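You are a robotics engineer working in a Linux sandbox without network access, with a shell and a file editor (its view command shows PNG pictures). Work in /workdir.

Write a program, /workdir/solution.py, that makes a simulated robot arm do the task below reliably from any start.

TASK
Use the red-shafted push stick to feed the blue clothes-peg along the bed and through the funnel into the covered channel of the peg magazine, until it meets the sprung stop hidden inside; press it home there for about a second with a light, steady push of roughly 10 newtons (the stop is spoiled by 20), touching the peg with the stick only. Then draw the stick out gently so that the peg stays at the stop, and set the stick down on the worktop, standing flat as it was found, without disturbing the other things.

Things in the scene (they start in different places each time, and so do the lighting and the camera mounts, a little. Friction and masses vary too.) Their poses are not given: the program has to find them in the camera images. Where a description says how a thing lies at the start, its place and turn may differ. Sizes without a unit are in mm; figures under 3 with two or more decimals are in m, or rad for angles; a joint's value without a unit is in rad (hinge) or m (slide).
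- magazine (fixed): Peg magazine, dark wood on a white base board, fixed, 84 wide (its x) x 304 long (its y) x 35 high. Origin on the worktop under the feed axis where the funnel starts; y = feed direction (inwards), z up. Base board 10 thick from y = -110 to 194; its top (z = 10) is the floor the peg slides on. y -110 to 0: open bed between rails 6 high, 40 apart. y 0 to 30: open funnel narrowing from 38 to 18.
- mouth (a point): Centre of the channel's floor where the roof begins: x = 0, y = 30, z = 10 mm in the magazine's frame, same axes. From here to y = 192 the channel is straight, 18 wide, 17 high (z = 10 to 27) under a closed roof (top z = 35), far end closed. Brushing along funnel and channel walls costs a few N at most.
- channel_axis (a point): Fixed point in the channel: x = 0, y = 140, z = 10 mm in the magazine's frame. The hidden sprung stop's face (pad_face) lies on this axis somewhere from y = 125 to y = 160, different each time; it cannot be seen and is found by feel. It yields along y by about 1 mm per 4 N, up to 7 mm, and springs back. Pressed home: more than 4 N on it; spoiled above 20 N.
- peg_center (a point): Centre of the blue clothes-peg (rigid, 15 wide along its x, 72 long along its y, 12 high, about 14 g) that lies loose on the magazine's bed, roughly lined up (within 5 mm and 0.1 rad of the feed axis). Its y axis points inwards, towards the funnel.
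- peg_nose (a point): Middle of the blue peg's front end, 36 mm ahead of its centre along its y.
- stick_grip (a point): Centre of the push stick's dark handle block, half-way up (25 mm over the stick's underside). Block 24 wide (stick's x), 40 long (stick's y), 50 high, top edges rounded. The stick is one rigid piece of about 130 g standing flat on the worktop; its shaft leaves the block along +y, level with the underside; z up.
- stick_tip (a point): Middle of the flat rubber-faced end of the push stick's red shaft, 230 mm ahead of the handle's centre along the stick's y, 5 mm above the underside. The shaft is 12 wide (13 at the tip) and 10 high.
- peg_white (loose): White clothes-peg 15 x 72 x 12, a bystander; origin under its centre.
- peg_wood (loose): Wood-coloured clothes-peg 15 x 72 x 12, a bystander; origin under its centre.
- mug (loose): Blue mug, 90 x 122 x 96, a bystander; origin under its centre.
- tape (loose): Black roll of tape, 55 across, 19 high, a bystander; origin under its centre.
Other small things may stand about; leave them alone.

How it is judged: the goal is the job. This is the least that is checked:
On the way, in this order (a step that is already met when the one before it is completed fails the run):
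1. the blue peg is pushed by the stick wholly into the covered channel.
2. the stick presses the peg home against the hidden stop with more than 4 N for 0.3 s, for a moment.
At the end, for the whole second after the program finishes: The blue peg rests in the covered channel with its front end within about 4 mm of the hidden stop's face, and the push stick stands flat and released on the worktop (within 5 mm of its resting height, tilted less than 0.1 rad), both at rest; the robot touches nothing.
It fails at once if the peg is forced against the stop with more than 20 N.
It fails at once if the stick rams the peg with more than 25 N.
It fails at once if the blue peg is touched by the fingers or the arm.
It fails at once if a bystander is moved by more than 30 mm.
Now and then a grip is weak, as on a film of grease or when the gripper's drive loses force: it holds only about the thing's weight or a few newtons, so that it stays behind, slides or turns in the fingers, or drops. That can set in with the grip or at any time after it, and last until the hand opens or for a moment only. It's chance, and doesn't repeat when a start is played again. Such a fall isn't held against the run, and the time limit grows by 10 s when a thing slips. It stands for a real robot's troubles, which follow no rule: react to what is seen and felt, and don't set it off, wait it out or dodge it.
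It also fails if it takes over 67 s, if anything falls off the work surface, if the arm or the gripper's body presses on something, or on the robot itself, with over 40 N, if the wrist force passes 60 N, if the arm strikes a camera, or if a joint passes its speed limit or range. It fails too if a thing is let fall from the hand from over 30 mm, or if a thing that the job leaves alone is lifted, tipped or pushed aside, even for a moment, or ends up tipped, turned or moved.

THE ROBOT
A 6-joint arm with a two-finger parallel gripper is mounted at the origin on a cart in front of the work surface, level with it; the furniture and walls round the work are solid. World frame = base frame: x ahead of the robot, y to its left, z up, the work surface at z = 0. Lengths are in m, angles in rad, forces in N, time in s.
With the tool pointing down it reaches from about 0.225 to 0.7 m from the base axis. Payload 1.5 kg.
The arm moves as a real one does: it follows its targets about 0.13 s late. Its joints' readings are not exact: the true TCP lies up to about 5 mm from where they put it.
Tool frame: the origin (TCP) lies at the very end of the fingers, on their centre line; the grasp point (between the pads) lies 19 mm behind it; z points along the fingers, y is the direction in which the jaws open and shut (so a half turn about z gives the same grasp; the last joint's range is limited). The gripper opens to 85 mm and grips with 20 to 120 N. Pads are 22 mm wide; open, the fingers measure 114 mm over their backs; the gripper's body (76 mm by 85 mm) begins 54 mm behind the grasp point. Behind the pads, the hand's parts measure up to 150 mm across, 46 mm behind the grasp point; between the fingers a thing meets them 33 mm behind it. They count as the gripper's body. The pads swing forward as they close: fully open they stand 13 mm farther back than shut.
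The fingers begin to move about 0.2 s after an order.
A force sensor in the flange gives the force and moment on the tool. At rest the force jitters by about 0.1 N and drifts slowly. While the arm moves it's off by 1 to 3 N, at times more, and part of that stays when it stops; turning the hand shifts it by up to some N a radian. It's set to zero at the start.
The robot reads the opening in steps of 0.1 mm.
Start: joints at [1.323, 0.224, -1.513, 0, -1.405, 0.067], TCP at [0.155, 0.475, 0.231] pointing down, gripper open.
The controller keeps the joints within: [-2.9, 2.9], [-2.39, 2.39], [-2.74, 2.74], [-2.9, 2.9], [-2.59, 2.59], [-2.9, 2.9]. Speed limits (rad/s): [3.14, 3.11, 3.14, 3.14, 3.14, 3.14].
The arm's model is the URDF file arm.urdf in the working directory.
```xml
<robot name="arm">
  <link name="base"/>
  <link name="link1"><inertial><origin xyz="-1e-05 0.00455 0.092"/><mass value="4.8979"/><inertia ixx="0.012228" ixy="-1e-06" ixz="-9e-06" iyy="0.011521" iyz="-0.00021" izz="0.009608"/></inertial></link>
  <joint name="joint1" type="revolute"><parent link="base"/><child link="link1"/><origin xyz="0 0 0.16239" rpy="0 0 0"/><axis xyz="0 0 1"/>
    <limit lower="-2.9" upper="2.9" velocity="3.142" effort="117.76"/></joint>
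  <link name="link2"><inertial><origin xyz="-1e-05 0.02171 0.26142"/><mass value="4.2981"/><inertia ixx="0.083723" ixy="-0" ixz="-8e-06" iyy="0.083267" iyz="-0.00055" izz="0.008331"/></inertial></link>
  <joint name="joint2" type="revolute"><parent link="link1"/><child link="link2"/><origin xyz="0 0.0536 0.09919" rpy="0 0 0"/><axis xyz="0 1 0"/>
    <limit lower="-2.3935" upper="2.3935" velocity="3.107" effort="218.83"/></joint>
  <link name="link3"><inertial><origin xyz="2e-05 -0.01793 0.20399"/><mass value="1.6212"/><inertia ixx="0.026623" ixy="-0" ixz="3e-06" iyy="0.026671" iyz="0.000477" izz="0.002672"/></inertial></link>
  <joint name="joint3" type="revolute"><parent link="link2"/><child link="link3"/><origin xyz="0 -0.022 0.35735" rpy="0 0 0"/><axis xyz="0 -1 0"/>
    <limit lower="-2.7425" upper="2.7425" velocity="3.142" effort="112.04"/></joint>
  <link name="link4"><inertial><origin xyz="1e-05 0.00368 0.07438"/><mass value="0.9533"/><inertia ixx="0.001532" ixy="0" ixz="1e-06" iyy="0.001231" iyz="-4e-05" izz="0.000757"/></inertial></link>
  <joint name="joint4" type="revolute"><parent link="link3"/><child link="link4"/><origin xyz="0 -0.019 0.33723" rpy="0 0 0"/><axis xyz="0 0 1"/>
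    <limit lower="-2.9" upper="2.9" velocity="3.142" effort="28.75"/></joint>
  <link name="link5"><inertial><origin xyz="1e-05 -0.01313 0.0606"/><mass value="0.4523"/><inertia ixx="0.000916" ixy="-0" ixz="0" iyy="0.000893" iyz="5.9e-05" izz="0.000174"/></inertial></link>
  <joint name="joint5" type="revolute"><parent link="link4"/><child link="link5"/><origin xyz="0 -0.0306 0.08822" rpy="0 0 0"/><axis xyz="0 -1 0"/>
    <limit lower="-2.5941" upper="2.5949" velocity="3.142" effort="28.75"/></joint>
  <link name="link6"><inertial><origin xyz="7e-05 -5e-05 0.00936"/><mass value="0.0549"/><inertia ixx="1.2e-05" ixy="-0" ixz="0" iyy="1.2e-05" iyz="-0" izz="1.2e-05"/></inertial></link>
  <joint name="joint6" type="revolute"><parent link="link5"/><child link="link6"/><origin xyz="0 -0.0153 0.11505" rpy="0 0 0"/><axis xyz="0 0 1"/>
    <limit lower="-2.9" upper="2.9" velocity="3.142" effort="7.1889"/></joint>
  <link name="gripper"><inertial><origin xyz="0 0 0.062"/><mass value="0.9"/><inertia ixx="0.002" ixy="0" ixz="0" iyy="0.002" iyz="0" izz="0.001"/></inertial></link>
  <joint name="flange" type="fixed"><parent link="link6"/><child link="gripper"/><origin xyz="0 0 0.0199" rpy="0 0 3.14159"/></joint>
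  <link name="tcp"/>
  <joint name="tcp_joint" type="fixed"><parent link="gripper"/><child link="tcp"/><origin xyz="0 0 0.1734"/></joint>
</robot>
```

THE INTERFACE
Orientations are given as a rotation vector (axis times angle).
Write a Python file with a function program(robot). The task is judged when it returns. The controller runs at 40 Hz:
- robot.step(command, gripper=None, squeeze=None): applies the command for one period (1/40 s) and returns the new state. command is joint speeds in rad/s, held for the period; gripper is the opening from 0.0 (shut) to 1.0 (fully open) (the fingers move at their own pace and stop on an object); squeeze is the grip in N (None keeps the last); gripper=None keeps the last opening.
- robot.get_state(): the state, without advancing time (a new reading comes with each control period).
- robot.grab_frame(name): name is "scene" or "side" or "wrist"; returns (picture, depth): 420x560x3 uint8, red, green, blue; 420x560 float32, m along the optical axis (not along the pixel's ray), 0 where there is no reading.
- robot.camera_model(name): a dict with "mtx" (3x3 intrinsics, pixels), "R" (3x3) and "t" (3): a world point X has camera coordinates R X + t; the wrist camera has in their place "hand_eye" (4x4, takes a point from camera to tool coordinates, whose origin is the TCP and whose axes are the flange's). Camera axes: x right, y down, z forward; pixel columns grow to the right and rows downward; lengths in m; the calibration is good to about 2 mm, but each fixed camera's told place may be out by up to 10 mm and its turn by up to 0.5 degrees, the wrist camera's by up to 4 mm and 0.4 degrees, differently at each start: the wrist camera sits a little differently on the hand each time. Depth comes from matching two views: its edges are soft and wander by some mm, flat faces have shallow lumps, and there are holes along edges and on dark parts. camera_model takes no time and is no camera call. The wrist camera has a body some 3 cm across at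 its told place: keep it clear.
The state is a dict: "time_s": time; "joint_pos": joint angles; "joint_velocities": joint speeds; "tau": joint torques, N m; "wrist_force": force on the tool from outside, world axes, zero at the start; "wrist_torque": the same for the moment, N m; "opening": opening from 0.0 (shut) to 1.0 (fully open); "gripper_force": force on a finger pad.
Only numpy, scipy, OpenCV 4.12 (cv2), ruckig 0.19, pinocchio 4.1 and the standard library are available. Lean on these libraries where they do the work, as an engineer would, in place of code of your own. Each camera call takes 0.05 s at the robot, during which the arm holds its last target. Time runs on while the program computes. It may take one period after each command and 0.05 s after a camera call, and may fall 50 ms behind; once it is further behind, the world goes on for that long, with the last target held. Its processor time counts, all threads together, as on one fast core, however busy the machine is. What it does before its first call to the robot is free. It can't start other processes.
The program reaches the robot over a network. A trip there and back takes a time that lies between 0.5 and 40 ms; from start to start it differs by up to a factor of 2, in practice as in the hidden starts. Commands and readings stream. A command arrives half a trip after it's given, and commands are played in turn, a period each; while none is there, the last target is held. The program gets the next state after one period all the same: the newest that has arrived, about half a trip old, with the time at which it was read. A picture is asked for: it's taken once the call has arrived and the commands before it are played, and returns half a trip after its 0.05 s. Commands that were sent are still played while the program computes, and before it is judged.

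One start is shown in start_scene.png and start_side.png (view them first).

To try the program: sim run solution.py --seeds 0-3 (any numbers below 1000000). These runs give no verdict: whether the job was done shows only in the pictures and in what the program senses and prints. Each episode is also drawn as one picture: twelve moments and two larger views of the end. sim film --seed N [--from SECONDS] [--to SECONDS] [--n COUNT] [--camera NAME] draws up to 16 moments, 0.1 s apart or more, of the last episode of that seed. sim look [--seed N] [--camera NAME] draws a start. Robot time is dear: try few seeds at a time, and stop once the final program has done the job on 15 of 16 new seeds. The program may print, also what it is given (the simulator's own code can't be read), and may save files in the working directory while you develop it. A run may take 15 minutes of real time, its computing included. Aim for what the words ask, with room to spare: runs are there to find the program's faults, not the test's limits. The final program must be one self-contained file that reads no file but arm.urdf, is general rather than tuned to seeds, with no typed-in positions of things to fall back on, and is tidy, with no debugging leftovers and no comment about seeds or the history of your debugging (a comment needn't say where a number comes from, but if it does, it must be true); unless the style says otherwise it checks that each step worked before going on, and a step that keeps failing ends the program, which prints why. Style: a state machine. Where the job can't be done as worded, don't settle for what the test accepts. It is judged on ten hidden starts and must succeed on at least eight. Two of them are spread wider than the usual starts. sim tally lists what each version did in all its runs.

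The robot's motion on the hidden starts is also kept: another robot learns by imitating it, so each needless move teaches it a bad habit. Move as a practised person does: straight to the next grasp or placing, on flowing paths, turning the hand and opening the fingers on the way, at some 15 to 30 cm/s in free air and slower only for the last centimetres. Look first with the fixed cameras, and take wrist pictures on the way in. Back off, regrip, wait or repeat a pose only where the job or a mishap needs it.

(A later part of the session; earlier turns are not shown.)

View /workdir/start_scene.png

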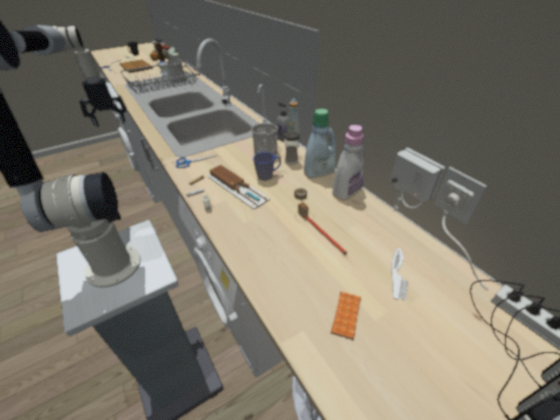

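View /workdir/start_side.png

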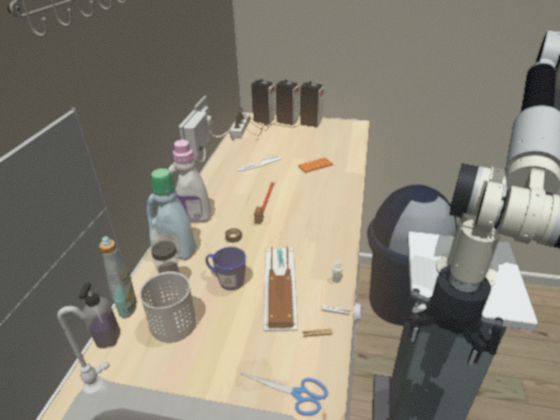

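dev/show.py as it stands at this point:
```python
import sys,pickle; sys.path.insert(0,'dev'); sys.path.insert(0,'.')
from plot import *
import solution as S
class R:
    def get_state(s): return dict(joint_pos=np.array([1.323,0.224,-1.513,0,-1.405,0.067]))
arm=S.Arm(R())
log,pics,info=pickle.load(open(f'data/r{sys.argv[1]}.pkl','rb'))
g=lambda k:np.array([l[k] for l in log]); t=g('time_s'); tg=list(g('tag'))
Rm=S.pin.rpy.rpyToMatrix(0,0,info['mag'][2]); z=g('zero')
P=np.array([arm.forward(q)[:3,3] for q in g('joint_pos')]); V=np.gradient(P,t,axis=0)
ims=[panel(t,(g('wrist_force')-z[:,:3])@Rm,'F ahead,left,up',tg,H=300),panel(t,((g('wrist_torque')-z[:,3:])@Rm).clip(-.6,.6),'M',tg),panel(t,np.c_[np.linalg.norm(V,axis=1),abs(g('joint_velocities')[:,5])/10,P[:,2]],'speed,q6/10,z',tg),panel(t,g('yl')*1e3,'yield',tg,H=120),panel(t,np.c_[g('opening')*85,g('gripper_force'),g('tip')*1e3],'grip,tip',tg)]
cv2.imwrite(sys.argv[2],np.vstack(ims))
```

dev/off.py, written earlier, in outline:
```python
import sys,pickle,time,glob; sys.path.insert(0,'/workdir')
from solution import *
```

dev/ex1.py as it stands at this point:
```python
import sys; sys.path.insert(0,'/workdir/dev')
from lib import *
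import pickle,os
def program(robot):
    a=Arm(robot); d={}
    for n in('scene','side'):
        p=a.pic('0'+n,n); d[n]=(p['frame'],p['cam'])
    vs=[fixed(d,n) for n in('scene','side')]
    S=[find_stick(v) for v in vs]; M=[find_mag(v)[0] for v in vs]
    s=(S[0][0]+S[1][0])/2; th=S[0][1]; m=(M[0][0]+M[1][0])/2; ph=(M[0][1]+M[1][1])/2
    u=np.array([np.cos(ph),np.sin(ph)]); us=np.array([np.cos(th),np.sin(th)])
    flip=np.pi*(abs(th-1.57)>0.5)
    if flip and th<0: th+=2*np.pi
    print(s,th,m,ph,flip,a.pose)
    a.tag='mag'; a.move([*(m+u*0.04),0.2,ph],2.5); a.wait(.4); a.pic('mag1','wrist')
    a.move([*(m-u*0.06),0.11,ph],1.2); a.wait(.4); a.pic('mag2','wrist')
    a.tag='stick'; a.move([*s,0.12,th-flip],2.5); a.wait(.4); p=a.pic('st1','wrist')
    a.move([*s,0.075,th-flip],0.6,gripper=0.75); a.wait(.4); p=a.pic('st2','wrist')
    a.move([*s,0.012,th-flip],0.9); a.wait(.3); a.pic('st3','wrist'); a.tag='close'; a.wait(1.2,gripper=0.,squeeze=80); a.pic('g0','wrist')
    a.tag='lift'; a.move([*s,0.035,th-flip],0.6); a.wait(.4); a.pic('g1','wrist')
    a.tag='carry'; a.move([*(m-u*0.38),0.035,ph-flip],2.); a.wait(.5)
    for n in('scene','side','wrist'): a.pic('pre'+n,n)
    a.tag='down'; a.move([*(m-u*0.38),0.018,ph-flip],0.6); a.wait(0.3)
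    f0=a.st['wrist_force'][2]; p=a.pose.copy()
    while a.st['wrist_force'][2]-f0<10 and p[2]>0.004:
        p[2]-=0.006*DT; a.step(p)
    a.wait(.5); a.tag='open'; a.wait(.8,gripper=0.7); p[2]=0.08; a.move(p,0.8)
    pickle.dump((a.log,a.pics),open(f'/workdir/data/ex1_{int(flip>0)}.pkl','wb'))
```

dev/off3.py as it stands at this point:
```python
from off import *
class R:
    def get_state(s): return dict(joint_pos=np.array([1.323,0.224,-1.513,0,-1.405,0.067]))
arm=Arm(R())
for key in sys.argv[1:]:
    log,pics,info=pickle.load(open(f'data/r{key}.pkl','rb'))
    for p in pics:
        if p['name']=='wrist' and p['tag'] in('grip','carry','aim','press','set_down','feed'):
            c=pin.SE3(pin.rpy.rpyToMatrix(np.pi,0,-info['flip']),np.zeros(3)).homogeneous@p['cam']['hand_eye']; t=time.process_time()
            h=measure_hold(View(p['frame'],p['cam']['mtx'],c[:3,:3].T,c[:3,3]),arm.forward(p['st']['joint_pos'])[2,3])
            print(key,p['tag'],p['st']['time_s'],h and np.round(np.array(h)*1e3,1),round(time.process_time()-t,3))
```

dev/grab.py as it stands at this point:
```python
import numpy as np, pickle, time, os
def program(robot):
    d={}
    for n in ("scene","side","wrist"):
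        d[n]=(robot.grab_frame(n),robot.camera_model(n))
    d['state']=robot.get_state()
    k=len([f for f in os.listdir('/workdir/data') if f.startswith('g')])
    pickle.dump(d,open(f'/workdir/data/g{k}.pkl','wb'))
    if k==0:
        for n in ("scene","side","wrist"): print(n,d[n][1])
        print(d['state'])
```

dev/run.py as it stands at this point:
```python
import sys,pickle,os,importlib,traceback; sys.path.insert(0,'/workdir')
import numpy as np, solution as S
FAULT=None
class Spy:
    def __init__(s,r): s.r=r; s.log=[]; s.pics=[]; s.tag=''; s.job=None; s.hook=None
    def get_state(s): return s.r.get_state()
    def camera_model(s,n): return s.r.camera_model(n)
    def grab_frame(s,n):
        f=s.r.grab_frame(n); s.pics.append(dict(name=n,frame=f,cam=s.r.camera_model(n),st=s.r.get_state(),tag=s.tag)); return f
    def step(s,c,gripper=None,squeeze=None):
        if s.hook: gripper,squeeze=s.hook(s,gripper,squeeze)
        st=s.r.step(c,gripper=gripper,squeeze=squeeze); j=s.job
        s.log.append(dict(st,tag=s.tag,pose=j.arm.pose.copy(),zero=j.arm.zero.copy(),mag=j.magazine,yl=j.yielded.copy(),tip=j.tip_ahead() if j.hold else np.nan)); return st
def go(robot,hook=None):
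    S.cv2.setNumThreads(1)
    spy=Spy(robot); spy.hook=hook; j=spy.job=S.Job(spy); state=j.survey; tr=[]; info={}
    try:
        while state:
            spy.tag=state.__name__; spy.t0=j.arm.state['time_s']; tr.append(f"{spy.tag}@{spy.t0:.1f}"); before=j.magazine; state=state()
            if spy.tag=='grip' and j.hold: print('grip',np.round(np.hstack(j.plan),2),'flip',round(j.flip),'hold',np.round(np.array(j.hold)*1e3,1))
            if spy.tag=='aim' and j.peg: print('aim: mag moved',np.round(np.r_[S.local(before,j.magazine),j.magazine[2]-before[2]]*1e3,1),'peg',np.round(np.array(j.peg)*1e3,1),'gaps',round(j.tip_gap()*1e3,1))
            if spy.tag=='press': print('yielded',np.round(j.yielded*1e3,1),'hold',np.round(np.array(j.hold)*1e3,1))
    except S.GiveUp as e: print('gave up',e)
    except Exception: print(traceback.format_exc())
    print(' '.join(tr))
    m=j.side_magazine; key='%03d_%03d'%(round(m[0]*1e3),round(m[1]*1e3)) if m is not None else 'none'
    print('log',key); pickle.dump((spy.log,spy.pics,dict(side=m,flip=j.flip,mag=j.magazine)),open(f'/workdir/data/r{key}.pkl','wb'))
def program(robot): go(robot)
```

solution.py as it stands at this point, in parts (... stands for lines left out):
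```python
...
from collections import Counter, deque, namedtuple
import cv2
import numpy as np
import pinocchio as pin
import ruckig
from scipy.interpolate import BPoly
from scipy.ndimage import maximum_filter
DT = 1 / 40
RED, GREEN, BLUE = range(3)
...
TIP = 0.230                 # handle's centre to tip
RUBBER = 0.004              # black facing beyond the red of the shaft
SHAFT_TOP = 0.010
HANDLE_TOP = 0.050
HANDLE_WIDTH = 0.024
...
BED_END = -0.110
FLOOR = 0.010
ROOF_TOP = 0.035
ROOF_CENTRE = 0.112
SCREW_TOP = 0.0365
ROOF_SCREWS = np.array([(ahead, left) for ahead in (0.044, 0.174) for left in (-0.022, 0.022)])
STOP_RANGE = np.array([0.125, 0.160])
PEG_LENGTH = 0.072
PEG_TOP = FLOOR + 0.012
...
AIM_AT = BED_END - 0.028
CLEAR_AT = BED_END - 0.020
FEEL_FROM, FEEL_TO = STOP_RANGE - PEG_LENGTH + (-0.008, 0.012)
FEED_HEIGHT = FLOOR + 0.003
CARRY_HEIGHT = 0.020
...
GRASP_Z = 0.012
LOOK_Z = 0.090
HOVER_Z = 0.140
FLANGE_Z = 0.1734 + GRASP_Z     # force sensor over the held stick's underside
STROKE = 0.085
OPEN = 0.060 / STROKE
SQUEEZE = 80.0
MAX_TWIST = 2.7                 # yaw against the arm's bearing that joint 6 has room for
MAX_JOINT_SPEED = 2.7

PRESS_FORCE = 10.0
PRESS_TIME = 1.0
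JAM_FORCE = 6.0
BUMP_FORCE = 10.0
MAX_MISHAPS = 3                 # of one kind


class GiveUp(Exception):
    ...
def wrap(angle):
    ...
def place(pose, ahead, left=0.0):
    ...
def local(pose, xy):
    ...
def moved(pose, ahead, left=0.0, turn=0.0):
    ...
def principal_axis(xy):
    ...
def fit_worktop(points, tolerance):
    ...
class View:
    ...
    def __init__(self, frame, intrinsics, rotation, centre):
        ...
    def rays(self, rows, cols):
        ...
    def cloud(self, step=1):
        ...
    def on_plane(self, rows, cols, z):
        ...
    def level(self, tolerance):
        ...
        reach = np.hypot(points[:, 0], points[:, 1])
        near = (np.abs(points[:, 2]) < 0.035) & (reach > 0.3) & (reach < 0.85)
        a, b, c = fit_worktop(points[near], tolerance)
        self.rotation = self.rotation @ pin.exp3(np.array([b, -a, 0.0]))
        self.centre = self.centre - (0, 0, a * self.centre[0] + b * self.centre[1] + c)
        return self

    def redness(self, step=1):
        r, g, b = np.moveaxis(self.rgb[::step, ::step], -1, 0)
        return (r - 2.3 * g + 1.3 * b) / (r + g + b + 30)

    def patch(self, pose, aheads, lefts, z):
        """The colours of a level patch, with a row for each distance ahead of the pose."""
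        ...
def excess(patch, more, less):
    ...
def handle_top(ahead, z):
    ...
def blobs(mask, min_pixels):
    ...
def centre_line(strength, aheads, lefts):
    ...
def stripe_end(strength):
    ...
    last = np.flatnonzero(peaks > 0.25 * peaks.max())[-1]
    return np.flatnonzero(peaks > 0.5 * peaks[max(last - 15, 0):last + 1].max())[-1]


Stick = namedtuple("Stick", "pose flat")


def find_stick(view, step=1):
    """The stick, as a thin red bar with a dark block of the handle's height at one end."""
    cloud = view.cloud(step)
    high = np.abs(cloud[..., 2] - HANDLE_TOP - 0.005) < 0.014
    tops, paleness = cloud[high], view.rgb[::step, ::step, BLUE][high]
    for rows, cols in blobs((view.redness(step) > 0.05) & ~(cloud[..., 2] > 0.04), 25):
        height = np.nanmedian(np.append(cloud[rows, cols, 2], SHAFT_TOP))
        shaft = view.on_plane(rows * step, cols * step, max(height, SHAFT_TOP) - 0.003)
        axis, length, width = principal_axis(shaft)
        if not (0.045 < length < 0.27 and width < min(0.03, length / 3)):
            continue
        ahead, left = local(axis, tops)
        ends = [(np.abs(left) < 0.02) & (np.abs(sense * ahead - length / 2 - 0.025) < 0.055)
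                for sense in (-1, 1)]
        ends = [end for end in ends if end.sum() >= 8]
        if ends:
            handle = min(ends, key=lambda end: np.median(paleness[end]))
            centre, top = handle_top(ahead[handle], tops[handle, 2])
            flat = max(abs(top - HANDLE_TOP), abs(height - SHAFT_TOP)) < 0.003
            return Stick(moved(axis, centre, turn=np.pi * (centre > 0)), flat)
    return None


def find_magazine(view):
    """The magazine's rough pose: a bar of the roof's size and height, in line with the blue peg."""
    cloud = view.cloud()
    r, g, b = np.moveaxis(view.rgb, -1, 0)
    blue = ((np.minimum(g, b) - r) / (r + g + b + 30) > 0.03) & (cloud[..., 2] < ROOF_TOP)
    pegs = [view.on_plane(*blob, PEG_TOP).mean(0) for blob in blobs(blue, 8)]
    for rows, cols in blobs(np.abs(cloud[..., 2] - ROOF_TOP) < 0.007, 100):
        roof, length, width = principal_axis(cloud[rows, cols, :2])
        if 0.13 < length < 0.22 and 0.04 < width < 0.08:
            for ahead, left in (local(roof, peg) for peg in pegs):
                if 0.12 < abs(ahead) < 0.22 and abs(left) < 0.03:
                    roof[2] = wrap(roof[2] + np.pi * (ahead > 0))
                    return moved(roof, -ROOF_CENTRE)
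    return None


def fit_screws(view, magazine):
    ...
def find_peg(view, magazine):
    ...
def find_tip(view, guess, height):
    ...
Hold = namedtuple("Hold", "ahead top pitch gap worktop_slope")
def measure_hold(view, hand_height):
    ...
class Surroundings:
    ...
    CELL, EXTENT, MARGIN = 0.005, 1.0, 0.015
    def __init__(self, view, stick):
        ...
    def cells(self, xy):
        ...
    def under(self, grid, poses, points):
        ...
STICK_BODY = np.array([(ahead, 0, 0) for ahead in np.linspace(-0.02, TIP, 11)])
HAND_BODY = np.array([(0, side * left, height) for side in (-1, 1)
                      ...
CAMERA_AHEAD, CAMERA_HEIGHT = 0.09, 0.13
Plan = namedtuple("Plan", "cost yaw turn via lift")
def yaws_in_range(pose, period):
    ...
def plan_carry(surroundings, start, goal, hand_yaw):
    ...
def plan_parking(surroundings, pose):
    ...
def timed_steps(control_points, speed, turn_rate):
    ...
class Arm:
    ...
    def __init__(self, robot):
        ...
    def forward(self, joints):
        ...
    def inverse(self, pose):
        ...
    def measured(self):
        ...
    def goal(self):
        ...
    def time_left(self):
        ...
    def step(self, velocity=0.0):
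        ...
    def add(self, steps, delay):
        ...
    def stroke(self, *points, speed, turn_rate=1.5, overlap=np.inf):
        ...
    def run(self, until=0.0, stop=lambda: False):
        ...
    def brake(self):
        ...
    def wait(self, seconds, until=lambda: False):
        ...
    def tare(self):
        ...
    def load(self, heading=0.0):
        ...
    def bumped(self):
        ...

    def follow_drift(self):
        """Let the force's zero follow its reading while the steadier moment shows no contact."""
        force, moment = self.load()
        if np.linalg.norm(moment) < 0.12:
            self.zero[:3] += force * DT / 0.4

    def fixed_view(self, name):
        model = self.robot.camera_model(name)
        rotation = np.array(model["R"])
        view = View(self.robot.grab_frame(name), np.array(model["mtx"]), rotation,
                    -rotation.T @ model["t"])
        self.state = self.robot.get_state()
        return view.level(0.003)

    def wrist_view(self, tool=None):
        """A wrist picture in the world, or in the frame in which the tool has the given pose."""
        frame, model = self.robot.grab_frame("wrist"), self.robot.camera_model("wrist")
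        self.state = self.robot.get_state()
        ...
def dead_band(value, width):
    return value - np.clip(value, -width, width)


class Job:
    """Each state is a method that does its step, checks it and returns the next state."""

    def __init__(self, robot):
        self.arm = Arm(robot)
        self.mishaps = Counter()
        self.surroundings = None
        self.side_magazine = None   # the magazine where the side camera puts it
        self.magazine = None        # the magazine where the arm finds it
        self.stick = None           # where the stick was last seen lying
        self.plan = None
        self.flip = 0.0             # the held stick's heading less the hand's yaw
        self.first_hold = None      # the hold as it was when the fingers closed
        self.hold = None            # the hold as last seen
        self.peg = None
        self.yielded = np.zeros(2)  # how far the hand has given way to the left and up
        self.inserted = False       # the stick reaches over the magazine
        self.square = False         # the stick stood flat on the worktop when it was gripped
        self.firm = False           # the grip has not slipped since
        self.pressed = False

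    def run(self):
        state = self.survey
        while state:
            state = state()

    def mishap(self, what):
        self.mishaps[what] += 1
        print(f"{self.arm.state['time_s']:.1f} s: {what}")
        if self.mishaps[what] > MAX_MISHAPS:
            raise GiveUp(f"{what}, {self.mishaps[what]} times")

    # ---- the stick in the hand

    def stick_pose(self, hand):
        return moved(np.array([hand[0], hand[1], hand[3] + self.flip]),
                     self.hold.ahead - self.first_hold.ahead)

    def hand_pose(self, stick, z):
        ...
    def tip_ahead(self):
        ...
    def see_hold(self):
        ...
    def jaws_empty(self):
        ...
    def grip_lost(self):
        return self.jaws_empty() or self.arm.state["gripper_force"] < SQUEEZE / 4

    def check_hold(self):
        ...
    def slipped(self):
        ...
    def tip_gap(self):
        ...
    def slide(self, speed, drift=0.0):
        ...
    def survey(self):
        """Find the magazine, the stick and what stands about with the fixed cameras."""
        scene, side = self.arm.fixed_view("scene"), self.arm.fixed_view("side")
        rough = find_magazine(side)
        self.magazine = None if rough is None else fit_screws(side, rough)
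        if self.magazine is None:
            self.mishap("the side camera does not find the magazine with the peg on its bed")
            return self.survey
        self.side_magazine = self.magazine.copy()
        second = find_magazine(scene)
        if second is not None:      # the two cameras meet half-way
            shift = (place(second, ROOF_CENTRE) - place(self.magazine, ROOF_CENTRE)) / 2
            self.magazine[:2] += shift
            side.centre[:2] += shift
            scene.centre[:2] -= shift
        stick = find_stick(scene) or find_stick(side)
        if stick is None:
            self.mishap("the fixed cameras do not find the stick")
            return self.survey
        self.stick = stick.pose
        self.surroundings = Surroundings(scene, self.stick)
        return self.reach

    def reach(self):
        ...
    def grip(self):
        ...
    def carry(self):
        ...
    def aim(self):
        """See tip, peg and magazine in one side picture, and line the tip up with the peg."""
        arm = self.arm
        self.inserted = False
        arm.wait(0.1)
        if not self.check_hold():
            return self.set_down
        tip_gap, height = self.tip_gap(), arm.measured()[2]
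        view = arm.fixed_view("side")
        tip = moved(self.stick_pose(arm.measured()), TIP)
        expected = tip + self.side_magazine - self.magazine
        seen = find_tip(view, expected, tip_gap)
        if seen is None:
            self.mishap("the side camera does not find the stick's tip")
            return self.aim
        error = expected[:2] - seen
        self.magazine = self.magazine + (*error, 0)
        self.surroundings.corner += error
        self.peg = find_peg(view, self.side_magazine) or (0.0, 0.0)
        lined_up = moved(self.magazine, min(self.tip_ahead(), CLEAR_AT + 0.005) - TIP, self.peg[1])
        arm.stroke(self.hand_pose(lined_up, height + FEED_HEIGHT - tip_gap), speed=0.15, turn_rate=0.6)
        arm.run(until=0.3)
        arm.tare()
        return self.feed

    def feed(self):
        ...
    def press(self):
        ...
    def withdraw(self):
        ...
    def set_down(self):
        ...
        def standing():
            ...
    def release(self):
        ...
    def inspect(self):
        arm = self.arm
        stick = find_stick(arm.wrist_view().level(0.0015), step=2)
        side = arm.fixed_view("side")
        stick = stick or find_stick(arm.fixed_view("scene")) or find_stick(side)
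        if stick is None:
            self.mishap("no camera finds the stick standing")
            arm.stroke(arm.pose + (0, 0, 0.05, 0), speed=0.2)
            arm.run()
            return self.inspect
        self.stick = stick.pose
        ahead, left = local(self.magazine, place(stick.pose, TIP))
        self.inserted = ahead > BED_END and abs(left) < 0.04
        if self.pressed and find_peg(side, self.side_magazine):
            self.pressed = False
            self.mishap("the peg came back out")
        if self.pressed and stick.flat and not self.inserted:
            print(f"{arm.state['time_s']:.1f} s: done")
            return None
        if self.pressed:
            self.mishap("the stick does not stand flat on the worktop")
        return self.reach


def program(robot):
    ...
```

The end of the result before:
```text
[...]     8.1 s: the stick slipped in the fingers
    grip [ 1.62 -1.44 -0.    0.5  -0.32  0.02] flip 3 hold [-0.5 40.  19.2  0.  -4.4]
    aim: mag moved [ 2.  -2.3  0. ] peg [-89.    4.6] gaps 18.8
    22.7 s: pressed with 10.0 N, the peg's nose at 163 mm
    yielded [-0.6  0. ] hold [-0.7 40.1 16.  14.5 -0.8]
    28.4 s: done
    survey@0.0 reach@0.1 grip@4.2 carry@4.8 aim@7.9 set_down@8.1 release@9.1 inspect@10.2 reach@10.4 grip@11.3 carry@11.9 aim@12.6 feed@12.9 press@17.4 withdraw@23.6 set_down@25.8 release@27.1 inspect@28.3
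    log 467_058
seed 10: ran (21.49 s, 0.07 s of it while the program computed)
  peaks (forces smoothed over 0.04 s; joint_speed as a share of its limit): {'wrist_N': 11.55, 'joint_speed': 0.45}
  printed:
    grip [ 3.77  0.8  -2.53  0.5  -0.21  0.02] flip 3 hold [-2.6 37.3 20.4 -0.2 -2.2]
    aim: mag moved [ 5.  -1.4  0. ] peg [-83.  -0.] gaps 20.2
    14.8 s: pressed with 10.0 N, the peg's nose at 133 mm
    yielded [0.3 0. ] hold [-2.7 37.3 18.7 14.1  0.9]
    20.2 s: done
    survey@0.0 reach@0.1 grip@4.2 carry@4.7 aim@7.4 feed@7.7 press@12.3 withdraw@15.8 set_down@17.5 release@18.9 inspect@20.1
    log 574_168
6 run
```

```bash
cd /workdir; python dev/off3.py 467_058; python dev/off4.py 560_075 562_041 589_040; python dev/show.py 467_058 m0.png 2>/dev/null; sim film --seed 9 --from 5 --to 12 --n 12 --camera side
```

View /workdir/m0.png

```text
467_058 grip 4.7667 [-3.7 39.9 18.7 -0.1 -3.6] 0.015
467_058 carry 5.4083 [-3.9 39.9 21.3 14.6 -0.1] 0.014
467_058 aim 8.1 [ -3.6  38.7 -22.3  20.6  -3.7] 0.013
467_058 set_down 8.1667 [ -3.6  38.7 -17.5  19.9  -4.5] 0.014
467_058 grip 11.9 [-0.5 40.  19.2  0.  -4.4] 0.013
467_058 carry 12.5417 [-0.6 40.  18.8 14.2 -8.8] 0.014
467_058 aim 12.725 [-0.7 40.  21.4 18.4 -6.3] 0.012
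467_058 press 17.5083 [-0.6 40.  18.8 13.7 -4.9] 0.013
467_058 press 18.425 [-0.6 40.  19.1 13.7 -5. ] 0.012
467_058 press 19.3667 [-0.5 40.  16.8 13.7 -4.8] 0.013
467_058 press 20.275 [-0.6 40.  15.3 13.7 -4.9] 0.012
467_058 press 21.2167 [-0.6 40.  19.9 13.7 -5. ] 0.012
467_058 press 23.6333 [-0.7 40.1 16.  14.5 -0.8] 0.012
467_058 set_down 25.875 [-0.6 40.  15.6 12.9 -5.9] 0.011
560_075 press [ 1.7 46.3 44.1 -0.5]
560_075 press [ 3.8 56.1 54.2 -0.5]
560_075 press [ 3.4 66.1 64.5 -0.5]
560_075 press [ 3.8 76.1 74.8 -0.8]
560_075 press [ 2.4 78.7 76.1  1. ]
562_041 press [ 1.2 45.2 43.8 -0.4]
562_041 press [ 1.3 55.6 54.4 -0.4]
562_041 press [ 1.2 65.9 64.8 -0.5]
562_041 press [ 1.5 75.6 74.9 -0.5]
562_041 press [-0.2 84.8 84.3 -0.7]
562_041 press [ 0.5 84.  82.   0.9]
589_040 press [-0.  46.1 43.6 -0.3]
589_040 press [ 1.8 56.8 54.5 -0.3]
589_040 press [ 3.9 66.8 64.5 -0.3]
589_040 press [ 2.3 67.2 63.6 -0.1]
picture: /workdir/pics/part_0_9.png
```

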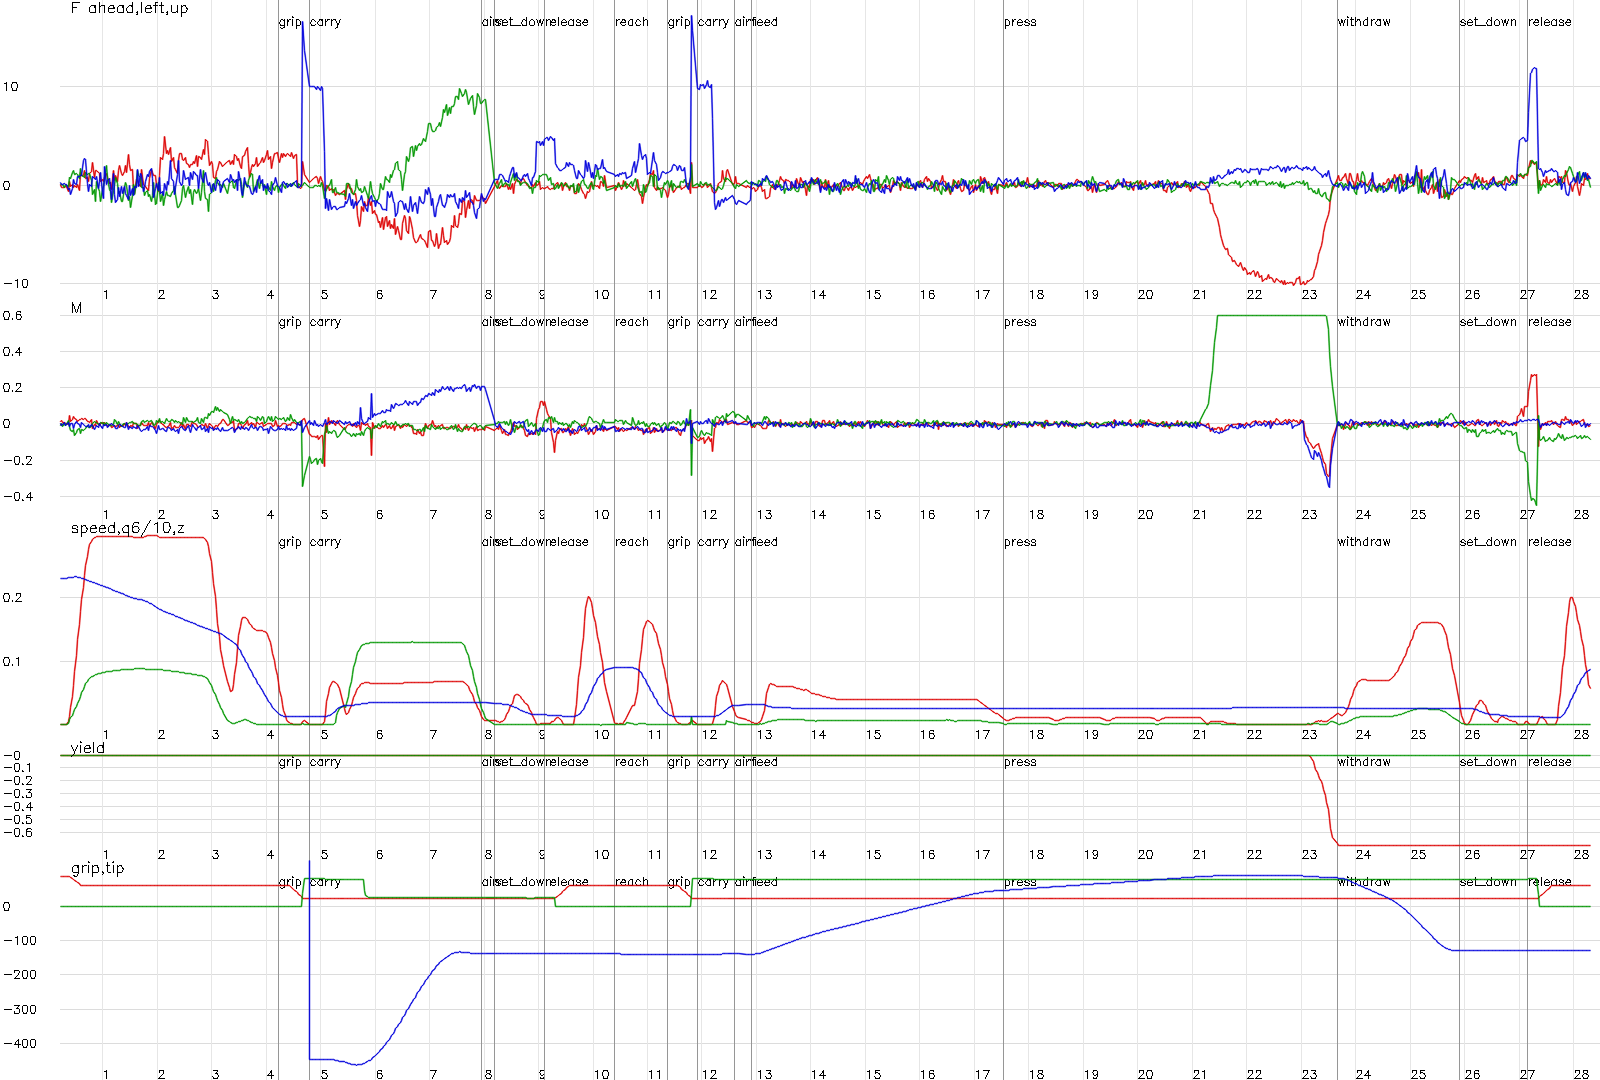

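```bash
cd /workdir; sed -i 's|< SQUEEZE / 4|< SQUEEZE / 2|' solution.py
cat > dev/fault.py <<'E'
import sys; sys.path.insert(0,'/workdir/dev')
import run
def make(tag,delay,dur,hide):
    F=dict(t=None,over=False)
    def hook(s,g,q):
        now=s.job.arm.state['time_s']; trig=delay(s) if callable(delay) else now-s.t0>=delay
        if F['t'] is None and s.tag==tag and trig: F['t']=now; print('FAULT',tag,round(now,1))
        if F['t'] is not None and not F['over']:
            if now-F['t']>dur or g>0.5: F['over']=True; F['end']=now
            else: return 24.8/85,q
        return g,q
    def program(robot):
        class R:
            camera_model=staticmethod(robot.camera_model); grab_frame=staticmethod(robot.grab_frame)
            def fix(s,st):
                if hide and F['t'] is not None and (not F['over'] or st['time_s']<F['end']+0.5): st=dict(st,gripper_force=79.)
                return st
            def get_state(s): return s.fix(robot.get_state())
            def step(s,*a,**k): return s.fix(robot.step(*a,**k))
        run.go(R(),hook)
    return program
E
mk(){ printf "import sys; sys.path.insert(0,'/workdir/dev')\nimport fault\n_p=fault.make($2)\ndef program(robot): _p(robot)\n" > dev/f$1.py; }
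mk 1 "'carry',0,99,True"; mk 2 "'carry',1.3,99,True"; mk 3 "'feed',2.0,0.25,True"; mk 4 "'press',lambda s:s.job.arm.load(s.job.magazine[2])[0,0]<-9,0.3,True"; mk 5 "'withdraw',0.0,1.0,True"; mk 6 "'feed',3.8,99,False"
for p in "1 2" "2 4" "3 8" "4 5" "5 10" "6 0"; do set -- $p; sim run dev/f$1.py --seeds $2 | grep -v -e '^1 run' -e 'grip \['; done
```

```text
seed 2: ran (28.17 s, 0.12 s of it while the program computed)
  peaks (forces smoothed over 0.04 s; joint_speed as a share of its limit): {'wrist_N': 11.47, 'joint_speed': 0.47}
  printed:
    FAULT carry 5.0
    5.6 s: the stick slipped in the fingers
    aim: mag moved [ 1.  -6.8  0. ] peg [-86.    6.1] gaps 20.9
    21.2 s: pressed with 9.7 N, the peg's nose at 155 mm
    yielded [1.4 0. ] hold [  1.1  38.5 -29.3  12.8   4.5]
    26.8 s: done
    survey@0.0 reach@0.1 grip@4.4 carry@5.0 set_down@5.7 release@7.3 inspect@8.4 reach@8.5 grip@9.5 carry@10.1 aim@11.8 feed@12.1 press@16.6 withdraw@22.1 set_down@24.2 release@25.5 inspect@26.7
    log 560_075
seed 2 drawn, picture: /workdir/pics/film_29_2.png
seed 4: ran (29.09 s, 0.12 s of it while the program computed)
  peaks (forces smoothed over 0.04 s; joint_speed as a share of its limit): {'wrist_N': 10.96, 'joint_speed': 0.46}
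  printed:
    FAULT carry 6.6
    8.4 s: the stick slipped in the fingers
    aim: mag moved [ 6.  -1.8  0. ] peg [-91.   -2.6] gaps 19.3
    22.2 s: pressed with 9.4 N, the peg's nose at 141 mm
    yielded [-0.1  0. ] hold [ 0.3 36.4 27.6 13.9  4.4]
    27.7 s: done
    survey@0.0 reach@0.1 grip@4.7 carry@5.3 aim@8.2 set_down@8.4 release@9.9 inspect@11.0 reach@11.2 grip@12.3 carry@12.8 aim@13.9 feed@14.3 press@18.9 withdraw@23.1 set_down@25.0 release@26.4 inspect@27.6
    log 535_027
seed 4 drawn, picture: /workdir/pics/film_30_4.png
seed 8: ran (47.43 s, 0.14 s of it while the program computed)
  peaks (forces smoothed over 0.04 s; joint_speed as a share of its limit): {'wrist_N': 14.25, 'joint_speed': 0.45}
  printed:
    aim: mag moved [11.  -7.8  0. ] peg [-90.   7.] gaps 21.0
    FAULT feed 10.5
    13.1 s: the peg or the stick jammed on the way in
    13.2 s: the stick slipped in the fingers
    aim: mag moved [-4.   3.1  0. ] peg [0. 0.] gaps 19.5
    24.7 s: the stick slipped in the fingers
    yielded [1.3 0. ] hold [  2.8  39.8 -31.6  13.5   0. ]
    aim: mag moved [ 2.  -0.8  0. ] peg [0. 0.] gaps 19.4
    40.4 s: pressed with 9.8 N, the peg's nose at 145 mm
    yielded [1.6 0. ] hold [  1.4  40.3 -22.5  15.8   4.7]
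    46.0 s: done
    survey@0.0 reach@0.1 grip@4.6 carry@5.2 aim@8.2 feed@8.5 withdraw@13.2 set_down@14.6 release@15.6 inspect@16.7 reach@16.9 grip@17.9 carry@18.5 aim@19.7 feed@20.0 press@24.5 withdraw@24.7 set_down@26.3 release@27.7 inspect@28.9 reach@29.0 grip@30.0 carry@30.6 aim@31.8 feed@32.1 press@36.7 withdraw@41.4 set_down@43.3 release@44.7 inspect@45.9
    log 589_040
seed 8 drawn, picture: /workdir/pics/film_31_8.png
seed 5: ran (44.87 s, 0.13 s of it while the program computed)
  peaks (forces smoothed over 0.04 s; joint_speed as a share of its limit): {'wrist_N': 13.97, 'joint_speed': 0.33}
  printed:
    aim: mag moved [ 1.  -3.2  0. ] peg [-82.    5.6] gaps 20.5
    8.7 s: the stick slipped in the fingers
    aim: mag moved [0.  0.5 0. ] peg [-82.    4.1] gaps 18.9
    FAULT press 22.0
    22.8 s: the stick slipped in the fingers
    yielded [0.  0.7] hold [-9.1 30.6 45.8  7.5  1.8]
    aim: mag moved [-0.  -0.8  0. ] peg [0. 0.] gaps 19.1
    38.1 s: pressed with 10.0 N, the peg's nose at 141 mm
    yielded [-0.4  0. ] hold [ 0.4 37.1 19.1 13.7  1.9]
    43.5 s: done
    survey@0.0 reach@0.1 grip@5.1 carry@5.7 aim@7.6 feed@7.9 withdraw@8.7 set_down@9.2 release@10.5 inspect@11.6 reach@11.7 grip@12.7 carry@13.3 aim@14.3 feed@14.7 press@19.2 withdraw@22.8 set_down@24.8 release@26.1 inspect@27.2 reach@27.3 grip@28.3 carry@28.9 aim@30.0 feed@30.3 press@34.8 withdraw@39.0 set_down@40.9 release@42.2 inspect@43.4
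    log 479_105
seed 5 drawn, picture: /workdir/pics/film_32_5.png
seed 10: ran (21.17 s, 0.07 s of it while the program computed)
  peaks (forces smoothed over 0.04 s; joint_speed as a share of its limit): {'wrist_N': 11.55, 'joint_speed': 0.75}
  printed:
    aim: mag moved [ 5.  -1.4  0. ] peg [-83.  -0.] gaps 20.2
    14.8 s: pressed with 10.0 N, the peg's nose at 133 mm
    yielded [0.3 0. ] hold [-2.7 37.3 18.7 14.1  0.9]
    FAULT withdraw 15.8
    17.1 s: the stick slipped in the fingers
    18.6 s: the stick does not stand flat on the worktop
    gave up the way leads beyond a joint's range
    survey@0.0 reach@0.1 grip@4.2 carry@4.7 aim@7.4 feed@7.7 press@12.3 withdraw@15.8 release@17.2 inspect@18.4 reach@18.6
    log 574_168
seed 10 drawn, picture: /workdir/pics/film_33_10.png
seed 0: ran (24.88 s, 0.07 s of it while the program computed)
  peaks (forces smoothed over 0.04 s; joint_speed as a share of its limit): {'wrist_N': 13.1, 'joint_speed': 0.82}
  printed:
    aim: mag moved [6.  0.8 0. ] peg [-82.    1.4] gaps 20.9
    7.4 s: the stick slipped in the fingers
    aim: mag moved [ 3.  -1.2  0. ] peg [-83.    1.6] gaps 19.7
    FAULT feed 16.9
    17.1 s: the stick slipped in the fingers
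    gave up the way leads beyond a joint's range
    survey@0.0 reach@0.1 grip@4.9 carry@5.5 aim@7.0 feed@7.4 withdraw@7.4 set_down@7.4 release@8.8 inspect@10.0 reach@10.1 grip@11.1 carry@11.6 aim@12.7 feed@13.1 withdraw@17.1 set_down@18.6 release@20.6 inspect@21.8 reach@22.0
    log 472_101
seed 0 drawn, picture: /workdir/pics/film_34_0.png
```

```bash
cd /workdir; cat > dev/t5.py <<'E'
from off import *
for key in ('589_040','479_105','472_101'):
    log,pics,info=pickle.load(open(f'data/r{key}.pkl','rb'))
    print(key,[(l['time_s'],l['tag'],round(l['gripper_force'])) for a,l in zip(log,log[1:]) if abs(a['gripper_force']-l['gripper_force'])>8 and l['tag'] not in('grip','release')])
ims=[]
for key in ('574_168','472_101'):
    log,pics,info=pickle.load(open(f'data/r{key}.pkl','rb'))
    for l in [l for l in log if l['tag']=='reach' and l['time_s']>17][::8]: print(l['time_s'],l['pose'],l['joint_pos'])
    ims.append(np.hstack([p['frame'][0][...,::-1] for p in pics[-3:]])); print([(p['name'],p['tag']) for p in pics[-3:]])
cv2.imwrite('m0.png',np.vstack(ims))
E
python dev/t5.py; python dev/off3.py 589_040 | sed -n 1,12p
```

View /workdir/m0.png

```text
589_040 [(24.5833, 'press', 43), (24.6083, 'press', 19), (24.7083, 'withdraw', 80)]
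479_105 [(8.625, 'feed', 58), (8.65, 'feed', 24), (8.675, 'withdraw', 13), (8.775, 'withdraw', 81)]
472_101 [(7.2833, 'aim', 43), (7.3083, 'aim', 29), (17.075, 'feed', 34), (17.1, 'withdraw', 0)]
18.6333 [ 0.5242 -0.1512  0.09   -1.7254] [-0.22    0.4648 -1.5491  0.0002 -1.127   1.5056]
18.8333 [ 0.5336 -0.1508  0.09   -1.679 ] [-0.22    0.4648 -1.5452  0.0002 -1.1288  1.4989]
19.0333 [ 0.5687 -0.1492  0.09   -1.5056] [-0.2151  0.5013 -1.4843  0.0002 -1.1476  1.4192]
19.2333 [ 0.6146 -0.1471  0.09   -1.279 ] [-0.1986  0.601  -1.3363  0.0002 -1.1956  1.2415]
19.4333 [ 0.6605 -0.145   0.09   -1.0519] [-0.1816  0.724  -1.1456  0.0002 -1.2634  1.0339]
19.6333 [ 0.7063 -0.1429  0.09   -0.8246] [-0.1668  0.8637 -0.918   0.0002 -1.3513  0.8217]
19.8333 [ 0.7521 -0.1408  0.09   -0.5971] [-0.1538  1.0421 -0.6128  0.0002 -1.478   0.6073]
[('wrist', 'inspect'), ('side', 'inspect'), ('scene', 'inspect')]
22.0167 [ 0.3969 -0.2528  0.09    1.3594] [-0.4967  0.2773 -1.8031 -0.0005 -1.0619 -1.8558]
22.2167 [ 0.4083 -0.2507  0.09    1.334 ] [-0.4966  0.2773 -1.7989 -0.0005 -1.0635 -1.8507]
22.4167 [ 0.451  -0.2427  0.09    1.2393] [-0.4704  0.3107 -1.7467 -0.0005 -1.0754 -1.7742]
22.6167 [ 0.5062 -0.2322  0.09    1.1156] [-0.4142  0.4057 -1.6194 -0.0005 -1.1076 -1.6129]
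22.8167 [ 0.5614 -0.2215  0.09    0.9909] [-0.3584  0.5209 -1.4563 -0.0005 -1.1558 -1.4351]
23.0167 [ 0.6164 -0.2104  0.09    0.8652] [-0.3107  0.6456 -1.2684 -0.0005 -1.219  -1.2626]
23.2167 [ 0.6713 -0.1992  0.09    0.7385] [-0.2697  0.7862 -1.0452 -0.0005 -1.3015 -1.0957]
23.4167 [ 0.7261 -0.1876  0.09    0.6108] [-0.234   0.9584 -0.7571 -0.0005 -1.4172 -0.933 ]
[('wrist', 'inspect'), ('side', 'inspect'), ('scene', 'inspect')]
589_040 grip 5.2083 [ -0.2  39.7 -16.4   0.   -0.4] 0.02
589_040 carry 5.8583 [ -0.   39.7 -24.4  14.8   3.5] 0.015
589_040 aim 8.3917 [ -0.1  39.6 -25.6  21.3   0.4] 0.011
589_040 feed 13.1833 [-8.5 26.7  7.8  4.9  1.6] 0.012
589_040 set_down 14.7167 [-8.4 26.7  0.8  4.3 -2. ] 0.013
589_040 grip 18.5 [  2.9  40.3 -22.2   0.1  -0.2] 0.012
589_040 carry 19.15 [  2.9  40.3 -30.4  13.2  -3.8] 0.012
589_040 aim 19.85 [  2.8  40.3 -21.1  19.3  -1. ] 0.012
589_040 press 24.5583 [  2.9  40.3 -29.2  14.   -0.6] 0.011
589_040 press 24.6833 [  2.8  39.8 -31.6  13.5   0. ] 0.012
589_040 set_down 26.4083 [  2.4  37.2 -25.5   9.9  -1.4] 0.013
589_040 grip 30.5833 [  1.3  40.3 -23.6   0.1  -0.2] 0.011
```

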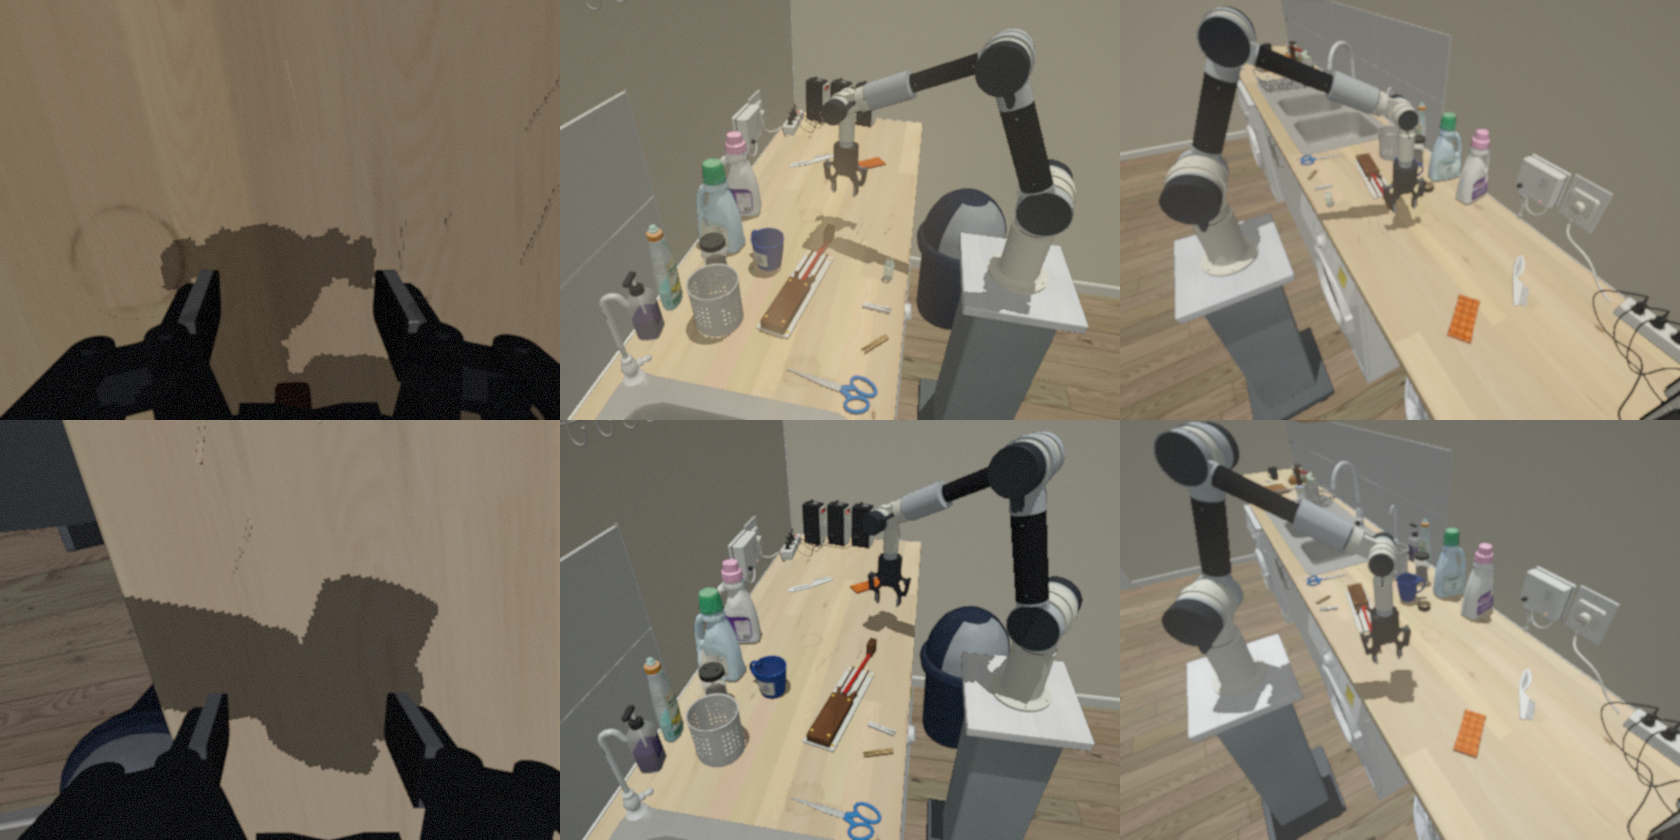

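```bash
cd /workdir; python - <<'E'
s=open('solution.py').read()
def rep(a,b):
    global s
    assert s.count(a)==1,a
    s=s.replace(a,b)
def between(a,b): 
    i=s.index(a); return s[i:s.index(b,i)]
rep(between("    def redness","    def patch"),"")
rep(between("def find_stick","def find_magazine"),'''def find_stick(view, step=1):
    """The stick, as a thin, low red bar with a dark brown block of the handle's height at one end."""
    cloud = view.cloud(step)
    r, g, b = np.moveaxis(view.rgb[::step, ::step], -1, 0)
    red = ((r - 2.3 * g + 1.3 * b) / (r + g + b + 30) > 0.05) & (r > 1.4 * b)
    high = (np.abs(cloud[..., 2] - HANDLE_TOP - 0.005) < 0.014) & (r > b)
    tops, paleness = cloud[high], b[high]
    for rows, cols in blobs(red & ~(cloud[..., 2] > 0.04), 25):
        height = np.nanmedian(np.append(cloud[rows, cols, 2], SHAFT_TOP))
        shaft = view.on_plane(rows * step, cols * step, max(height, SHAFT_TOP) - 0.003)
        axis, length, width = principal_axis(shaft)
        if not (0.045 < length < 0.27 and width < min(0.03, length / 3) and height < 0.03):
            continue
        ahead, left = local(axis, tops)
        ends = [(np.abs(left) < 0.02) & (np.abs(sense * ahead - length / 2 - 0.025) < 0.055)
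                for sense in (-1, 1)]
        ends = [end for end in ends if end.sum() >= 8]
        if not ends:
            continue
        handle = min(ends, key=lambda end: np.median(paleness[end]))
        centre, top = handle_top(ahead[handle], tops[handle, 2])
        pose = moved(axis, centre, turn=np.pi * (centre > 0))
        if np.hypot(*pose[:2]) < MAX_REACH:
            return Stick(pose, max(abs(top - HANDLE_TOP), abs(height - SHAFT_TOP)) < 0.003)
    return None


''')
rep("MAX_JOINT_SPEED = 2.7\n","MAX_JOINT_SPEED = 2.7\nMAX_REACH = 0.76\n")
rep("        self.side_magazine = None   # the magazine where the side camera puts it\n        self.magazine = None        # the magazine where the arm finds it\n",
"        self.shifts = {\"scene\": np.zeros(2), \"side\": np.zeros(2)}   # from each camera to the arm\n        self.magazine = None\n")
rep('''    # ---- the stick in the hand
''','''    def fixed_view(self, name):
        view = self.arm.fixed_view(name)
        view.centre[:2] += self.shifts[name]
        return view

    # ---- the stick in the hand
''')
rep("        self.side_magazine = self.magazine.copy()\n","")
rep('''            side.centre[:2] += shift
''','''            self.shifts = {"scene": -shift, "side": shift}
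            side.centre[:2] += shift
''')
rep(between('        view = arm.fixed_view("side")\n        tip =',"        lined_up"),'''        view = self.fixed_view("side")
        tip = moved(self.stick_pose(arm.measured()), TIP)
        seen = find_tip(view, tip, tip_gap)
        if seen is None:
            self.mishap("the side camera does not find the stick's tip")
            return self.aim
        self.peg = find_peg(view, self.magazine) or (0.0, 0.0)
        error = tip[:2] - seen      # of all that the fixed cameras have placed
        self.magazine = self.magazine + (*error, 0)
        self.surroundings.corner += error
        self.shifts = {name: shift + error for name, shift in self.shifts.items()}
''')
rep('''        side = arm.fixed_view("side")
        stick = stick or find_stick(arm.fixed_view("scene")) or find_stick(side)''','''        side = self.fixed_view("side")
        stick = stick or find_stick(self.fixed_view("scene")) or find_stick(side)''')
rep("find_peg(side, self.side_magazine)","find_peg(side, self.magazine)")
open('solution.py','w').write(s)
E
sed -i 's/m=j.side_magazine;/m=None if j.magazine is None else j.magazine-(*j.shifts["side"],0);/' dev/run.py
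cat > dev/t6.py <<'E'
from off import *
class R:
    def get_state(s): return dict(joint_pos=np.array([1.323,0.224,-1.513,0,-1.405,0.067]))
arm=Arm(R())
f=lambda s: s and np.round(np.hstack(s),3)
for k in range(12):
    d=pickle.load(open(f'data/g{k}.pkl','rb')); print(k,[f(find_stick(fv(*d[n]))) for n in('scene','side')])
for fn in sorted(glob.glob('data/r*.pkl')):
    log,pics,info=pickle.load(open(fn,'rb')); o=[]
    for p in pics:
        if p['tag'] in('inspect','reach'):
            if p['name']=='wrist':
                c=arm.forward(p['st']['joint_pos'])@p['cam']['hand_eye']; s=find_stick(View(p['frame'],p['cam']['mtx'],c[:3,:3].T,c[:3,3]).level(.0015),2)
            else: s=find_stick(fv(p['frame'],p['cam']))
            o.append(f"{p['name'][:2]}{f(s)}")
    print(fn[5:13],*o[-4:])
E
python dev/t6.py
```

```text
0 [array([ 0.494, -0.406,  1.567,  1.   ]), array([ 0.497, -0.388,  1.579,  0.   ])]
1 [array([ 0.481, -0.241,  0.178,  1.   ]), array([ 0.497, -0.238,  0.186,  0.   ])]
2 [array([ 0.631, -0.259,  2.757,  1.   ]), array([ 0.633, -0.259,  2.74 ,  1.   ])]
3 [array([ 0.632, -0.144,  4.408,  1.   ]), array([ 0.631, -0.134,  4.408,  1.   ])]
4 [array([ 0.565, -0.298,  4.287,  1.   ]), array([ 0.58 , -0.299,  4.287,  1.   ])]
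5 [array([ 0.591, -0.372,  2.537,  1.   ]), array([ 0.586, -0.378,  2.532,  0.   ])]
6 [array([ 0.575, -0.321, -2.764,  1.   ]), array([ 0.574, -0.312, -2.773,  0.   ])]
7 [array([ 0.477, -0.163,  5.545,  1.   ]), array([ 0.48 , -0.158,  5.554,  0.   ])]
8 [array([ 0.512, -0.191,  5.092,  1.   ]), array([ 0.503, -0.191,  5.089,  0.   ])]
9 [array([ 0.519, -0.163,  5.037,  1.   ]), array([ 0.532, -0.159,  5.052,  0.   ])]
10 [array([ 0.589, -0.119,  3.944,  1.   ]), array([ 0.596, -0.106,  3.949,  0.   ])]
11 [array([ 0.505, -0.453,  1.585,  1.   ]), array([ 0.527, -0.446,  1.594,  1.   ])]
r467_058 si[ 0.513 -0.311  1.706  1.   ] wr[ 0.503 -0.318  1.704  1.   ] wr[ 0.505 -0.304  1.682  1.   ] si[ 0.513 -0.294  1.689  1.   ]
r472_101 wr[ 0.394 -0.267  1.356  1.   ] wrNone si[ 0.428 -0.095  1.323  0.   ] scNone
r479_105 si[ 0.449 -0.249  1.483  1.   ] wr[ 0.447 -0.254  1.468  1.   ] wr[ 0.449 -0.253  1.482  1.   ] si[ 0.449 -0.249  1.483  1.   ]
r481_029 wr[ 0.628 -0.137  4.414  1.   ] wr[ 0.555 -0.319  1.774  1.   ] si[ 0.55  -0.316  1.768  0.   ]
r500_020 wr[ 0.639 -0.269  2.741  1.   ] wr[ 0.513 -0.344  1.594  1.   ] si[ 0.511 -0.336  1.592  1.   ]
r511_157 wr[ 0.582 -0.325 -2.771  1.   ] wr[ 0.498 -0.208  1.512  1.   ] si[ 0.494 -0.194  1.515  0.   ]
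r535_027 si[ 0.467 -0.343  1.436  1.   ] wr[ 0.459 -0.344  1.443  1.   ] wr[ 0.466 -0.32   1.393  1.   ] si[ 0.47  -0.341  1.388  1.   ]
r560_075 si[ 0.497 -0.251  0.254  0.   ] wr[ 0.491 -0.256  0.238  1.   ] wr[ 0.496 -0.285  1.408  1.   ] si[ 0.504 -0.276  1.416  0.   ]
r562_041 wr[ 0.479 -0.165  5.56   1.   ] wr[ 0.519 -0.32   1.457  1.   ] si[ 0.525 -0.312  1.464  1.   ]
r574_168 wr[ 0.587 -0.118  3.948  1.   ] wrNone si[ 0.545 -0.006  1.414  0.   ] scNone
r589_040 si[ 0.633 -0.316  1.695  0.   ] wr[ 0.634 -0.309  1.688  1.   ] wr[ 0.636 -0.308  1.684  1.   ] si[ 0.633 -0.316  1.682  1.   ]
```

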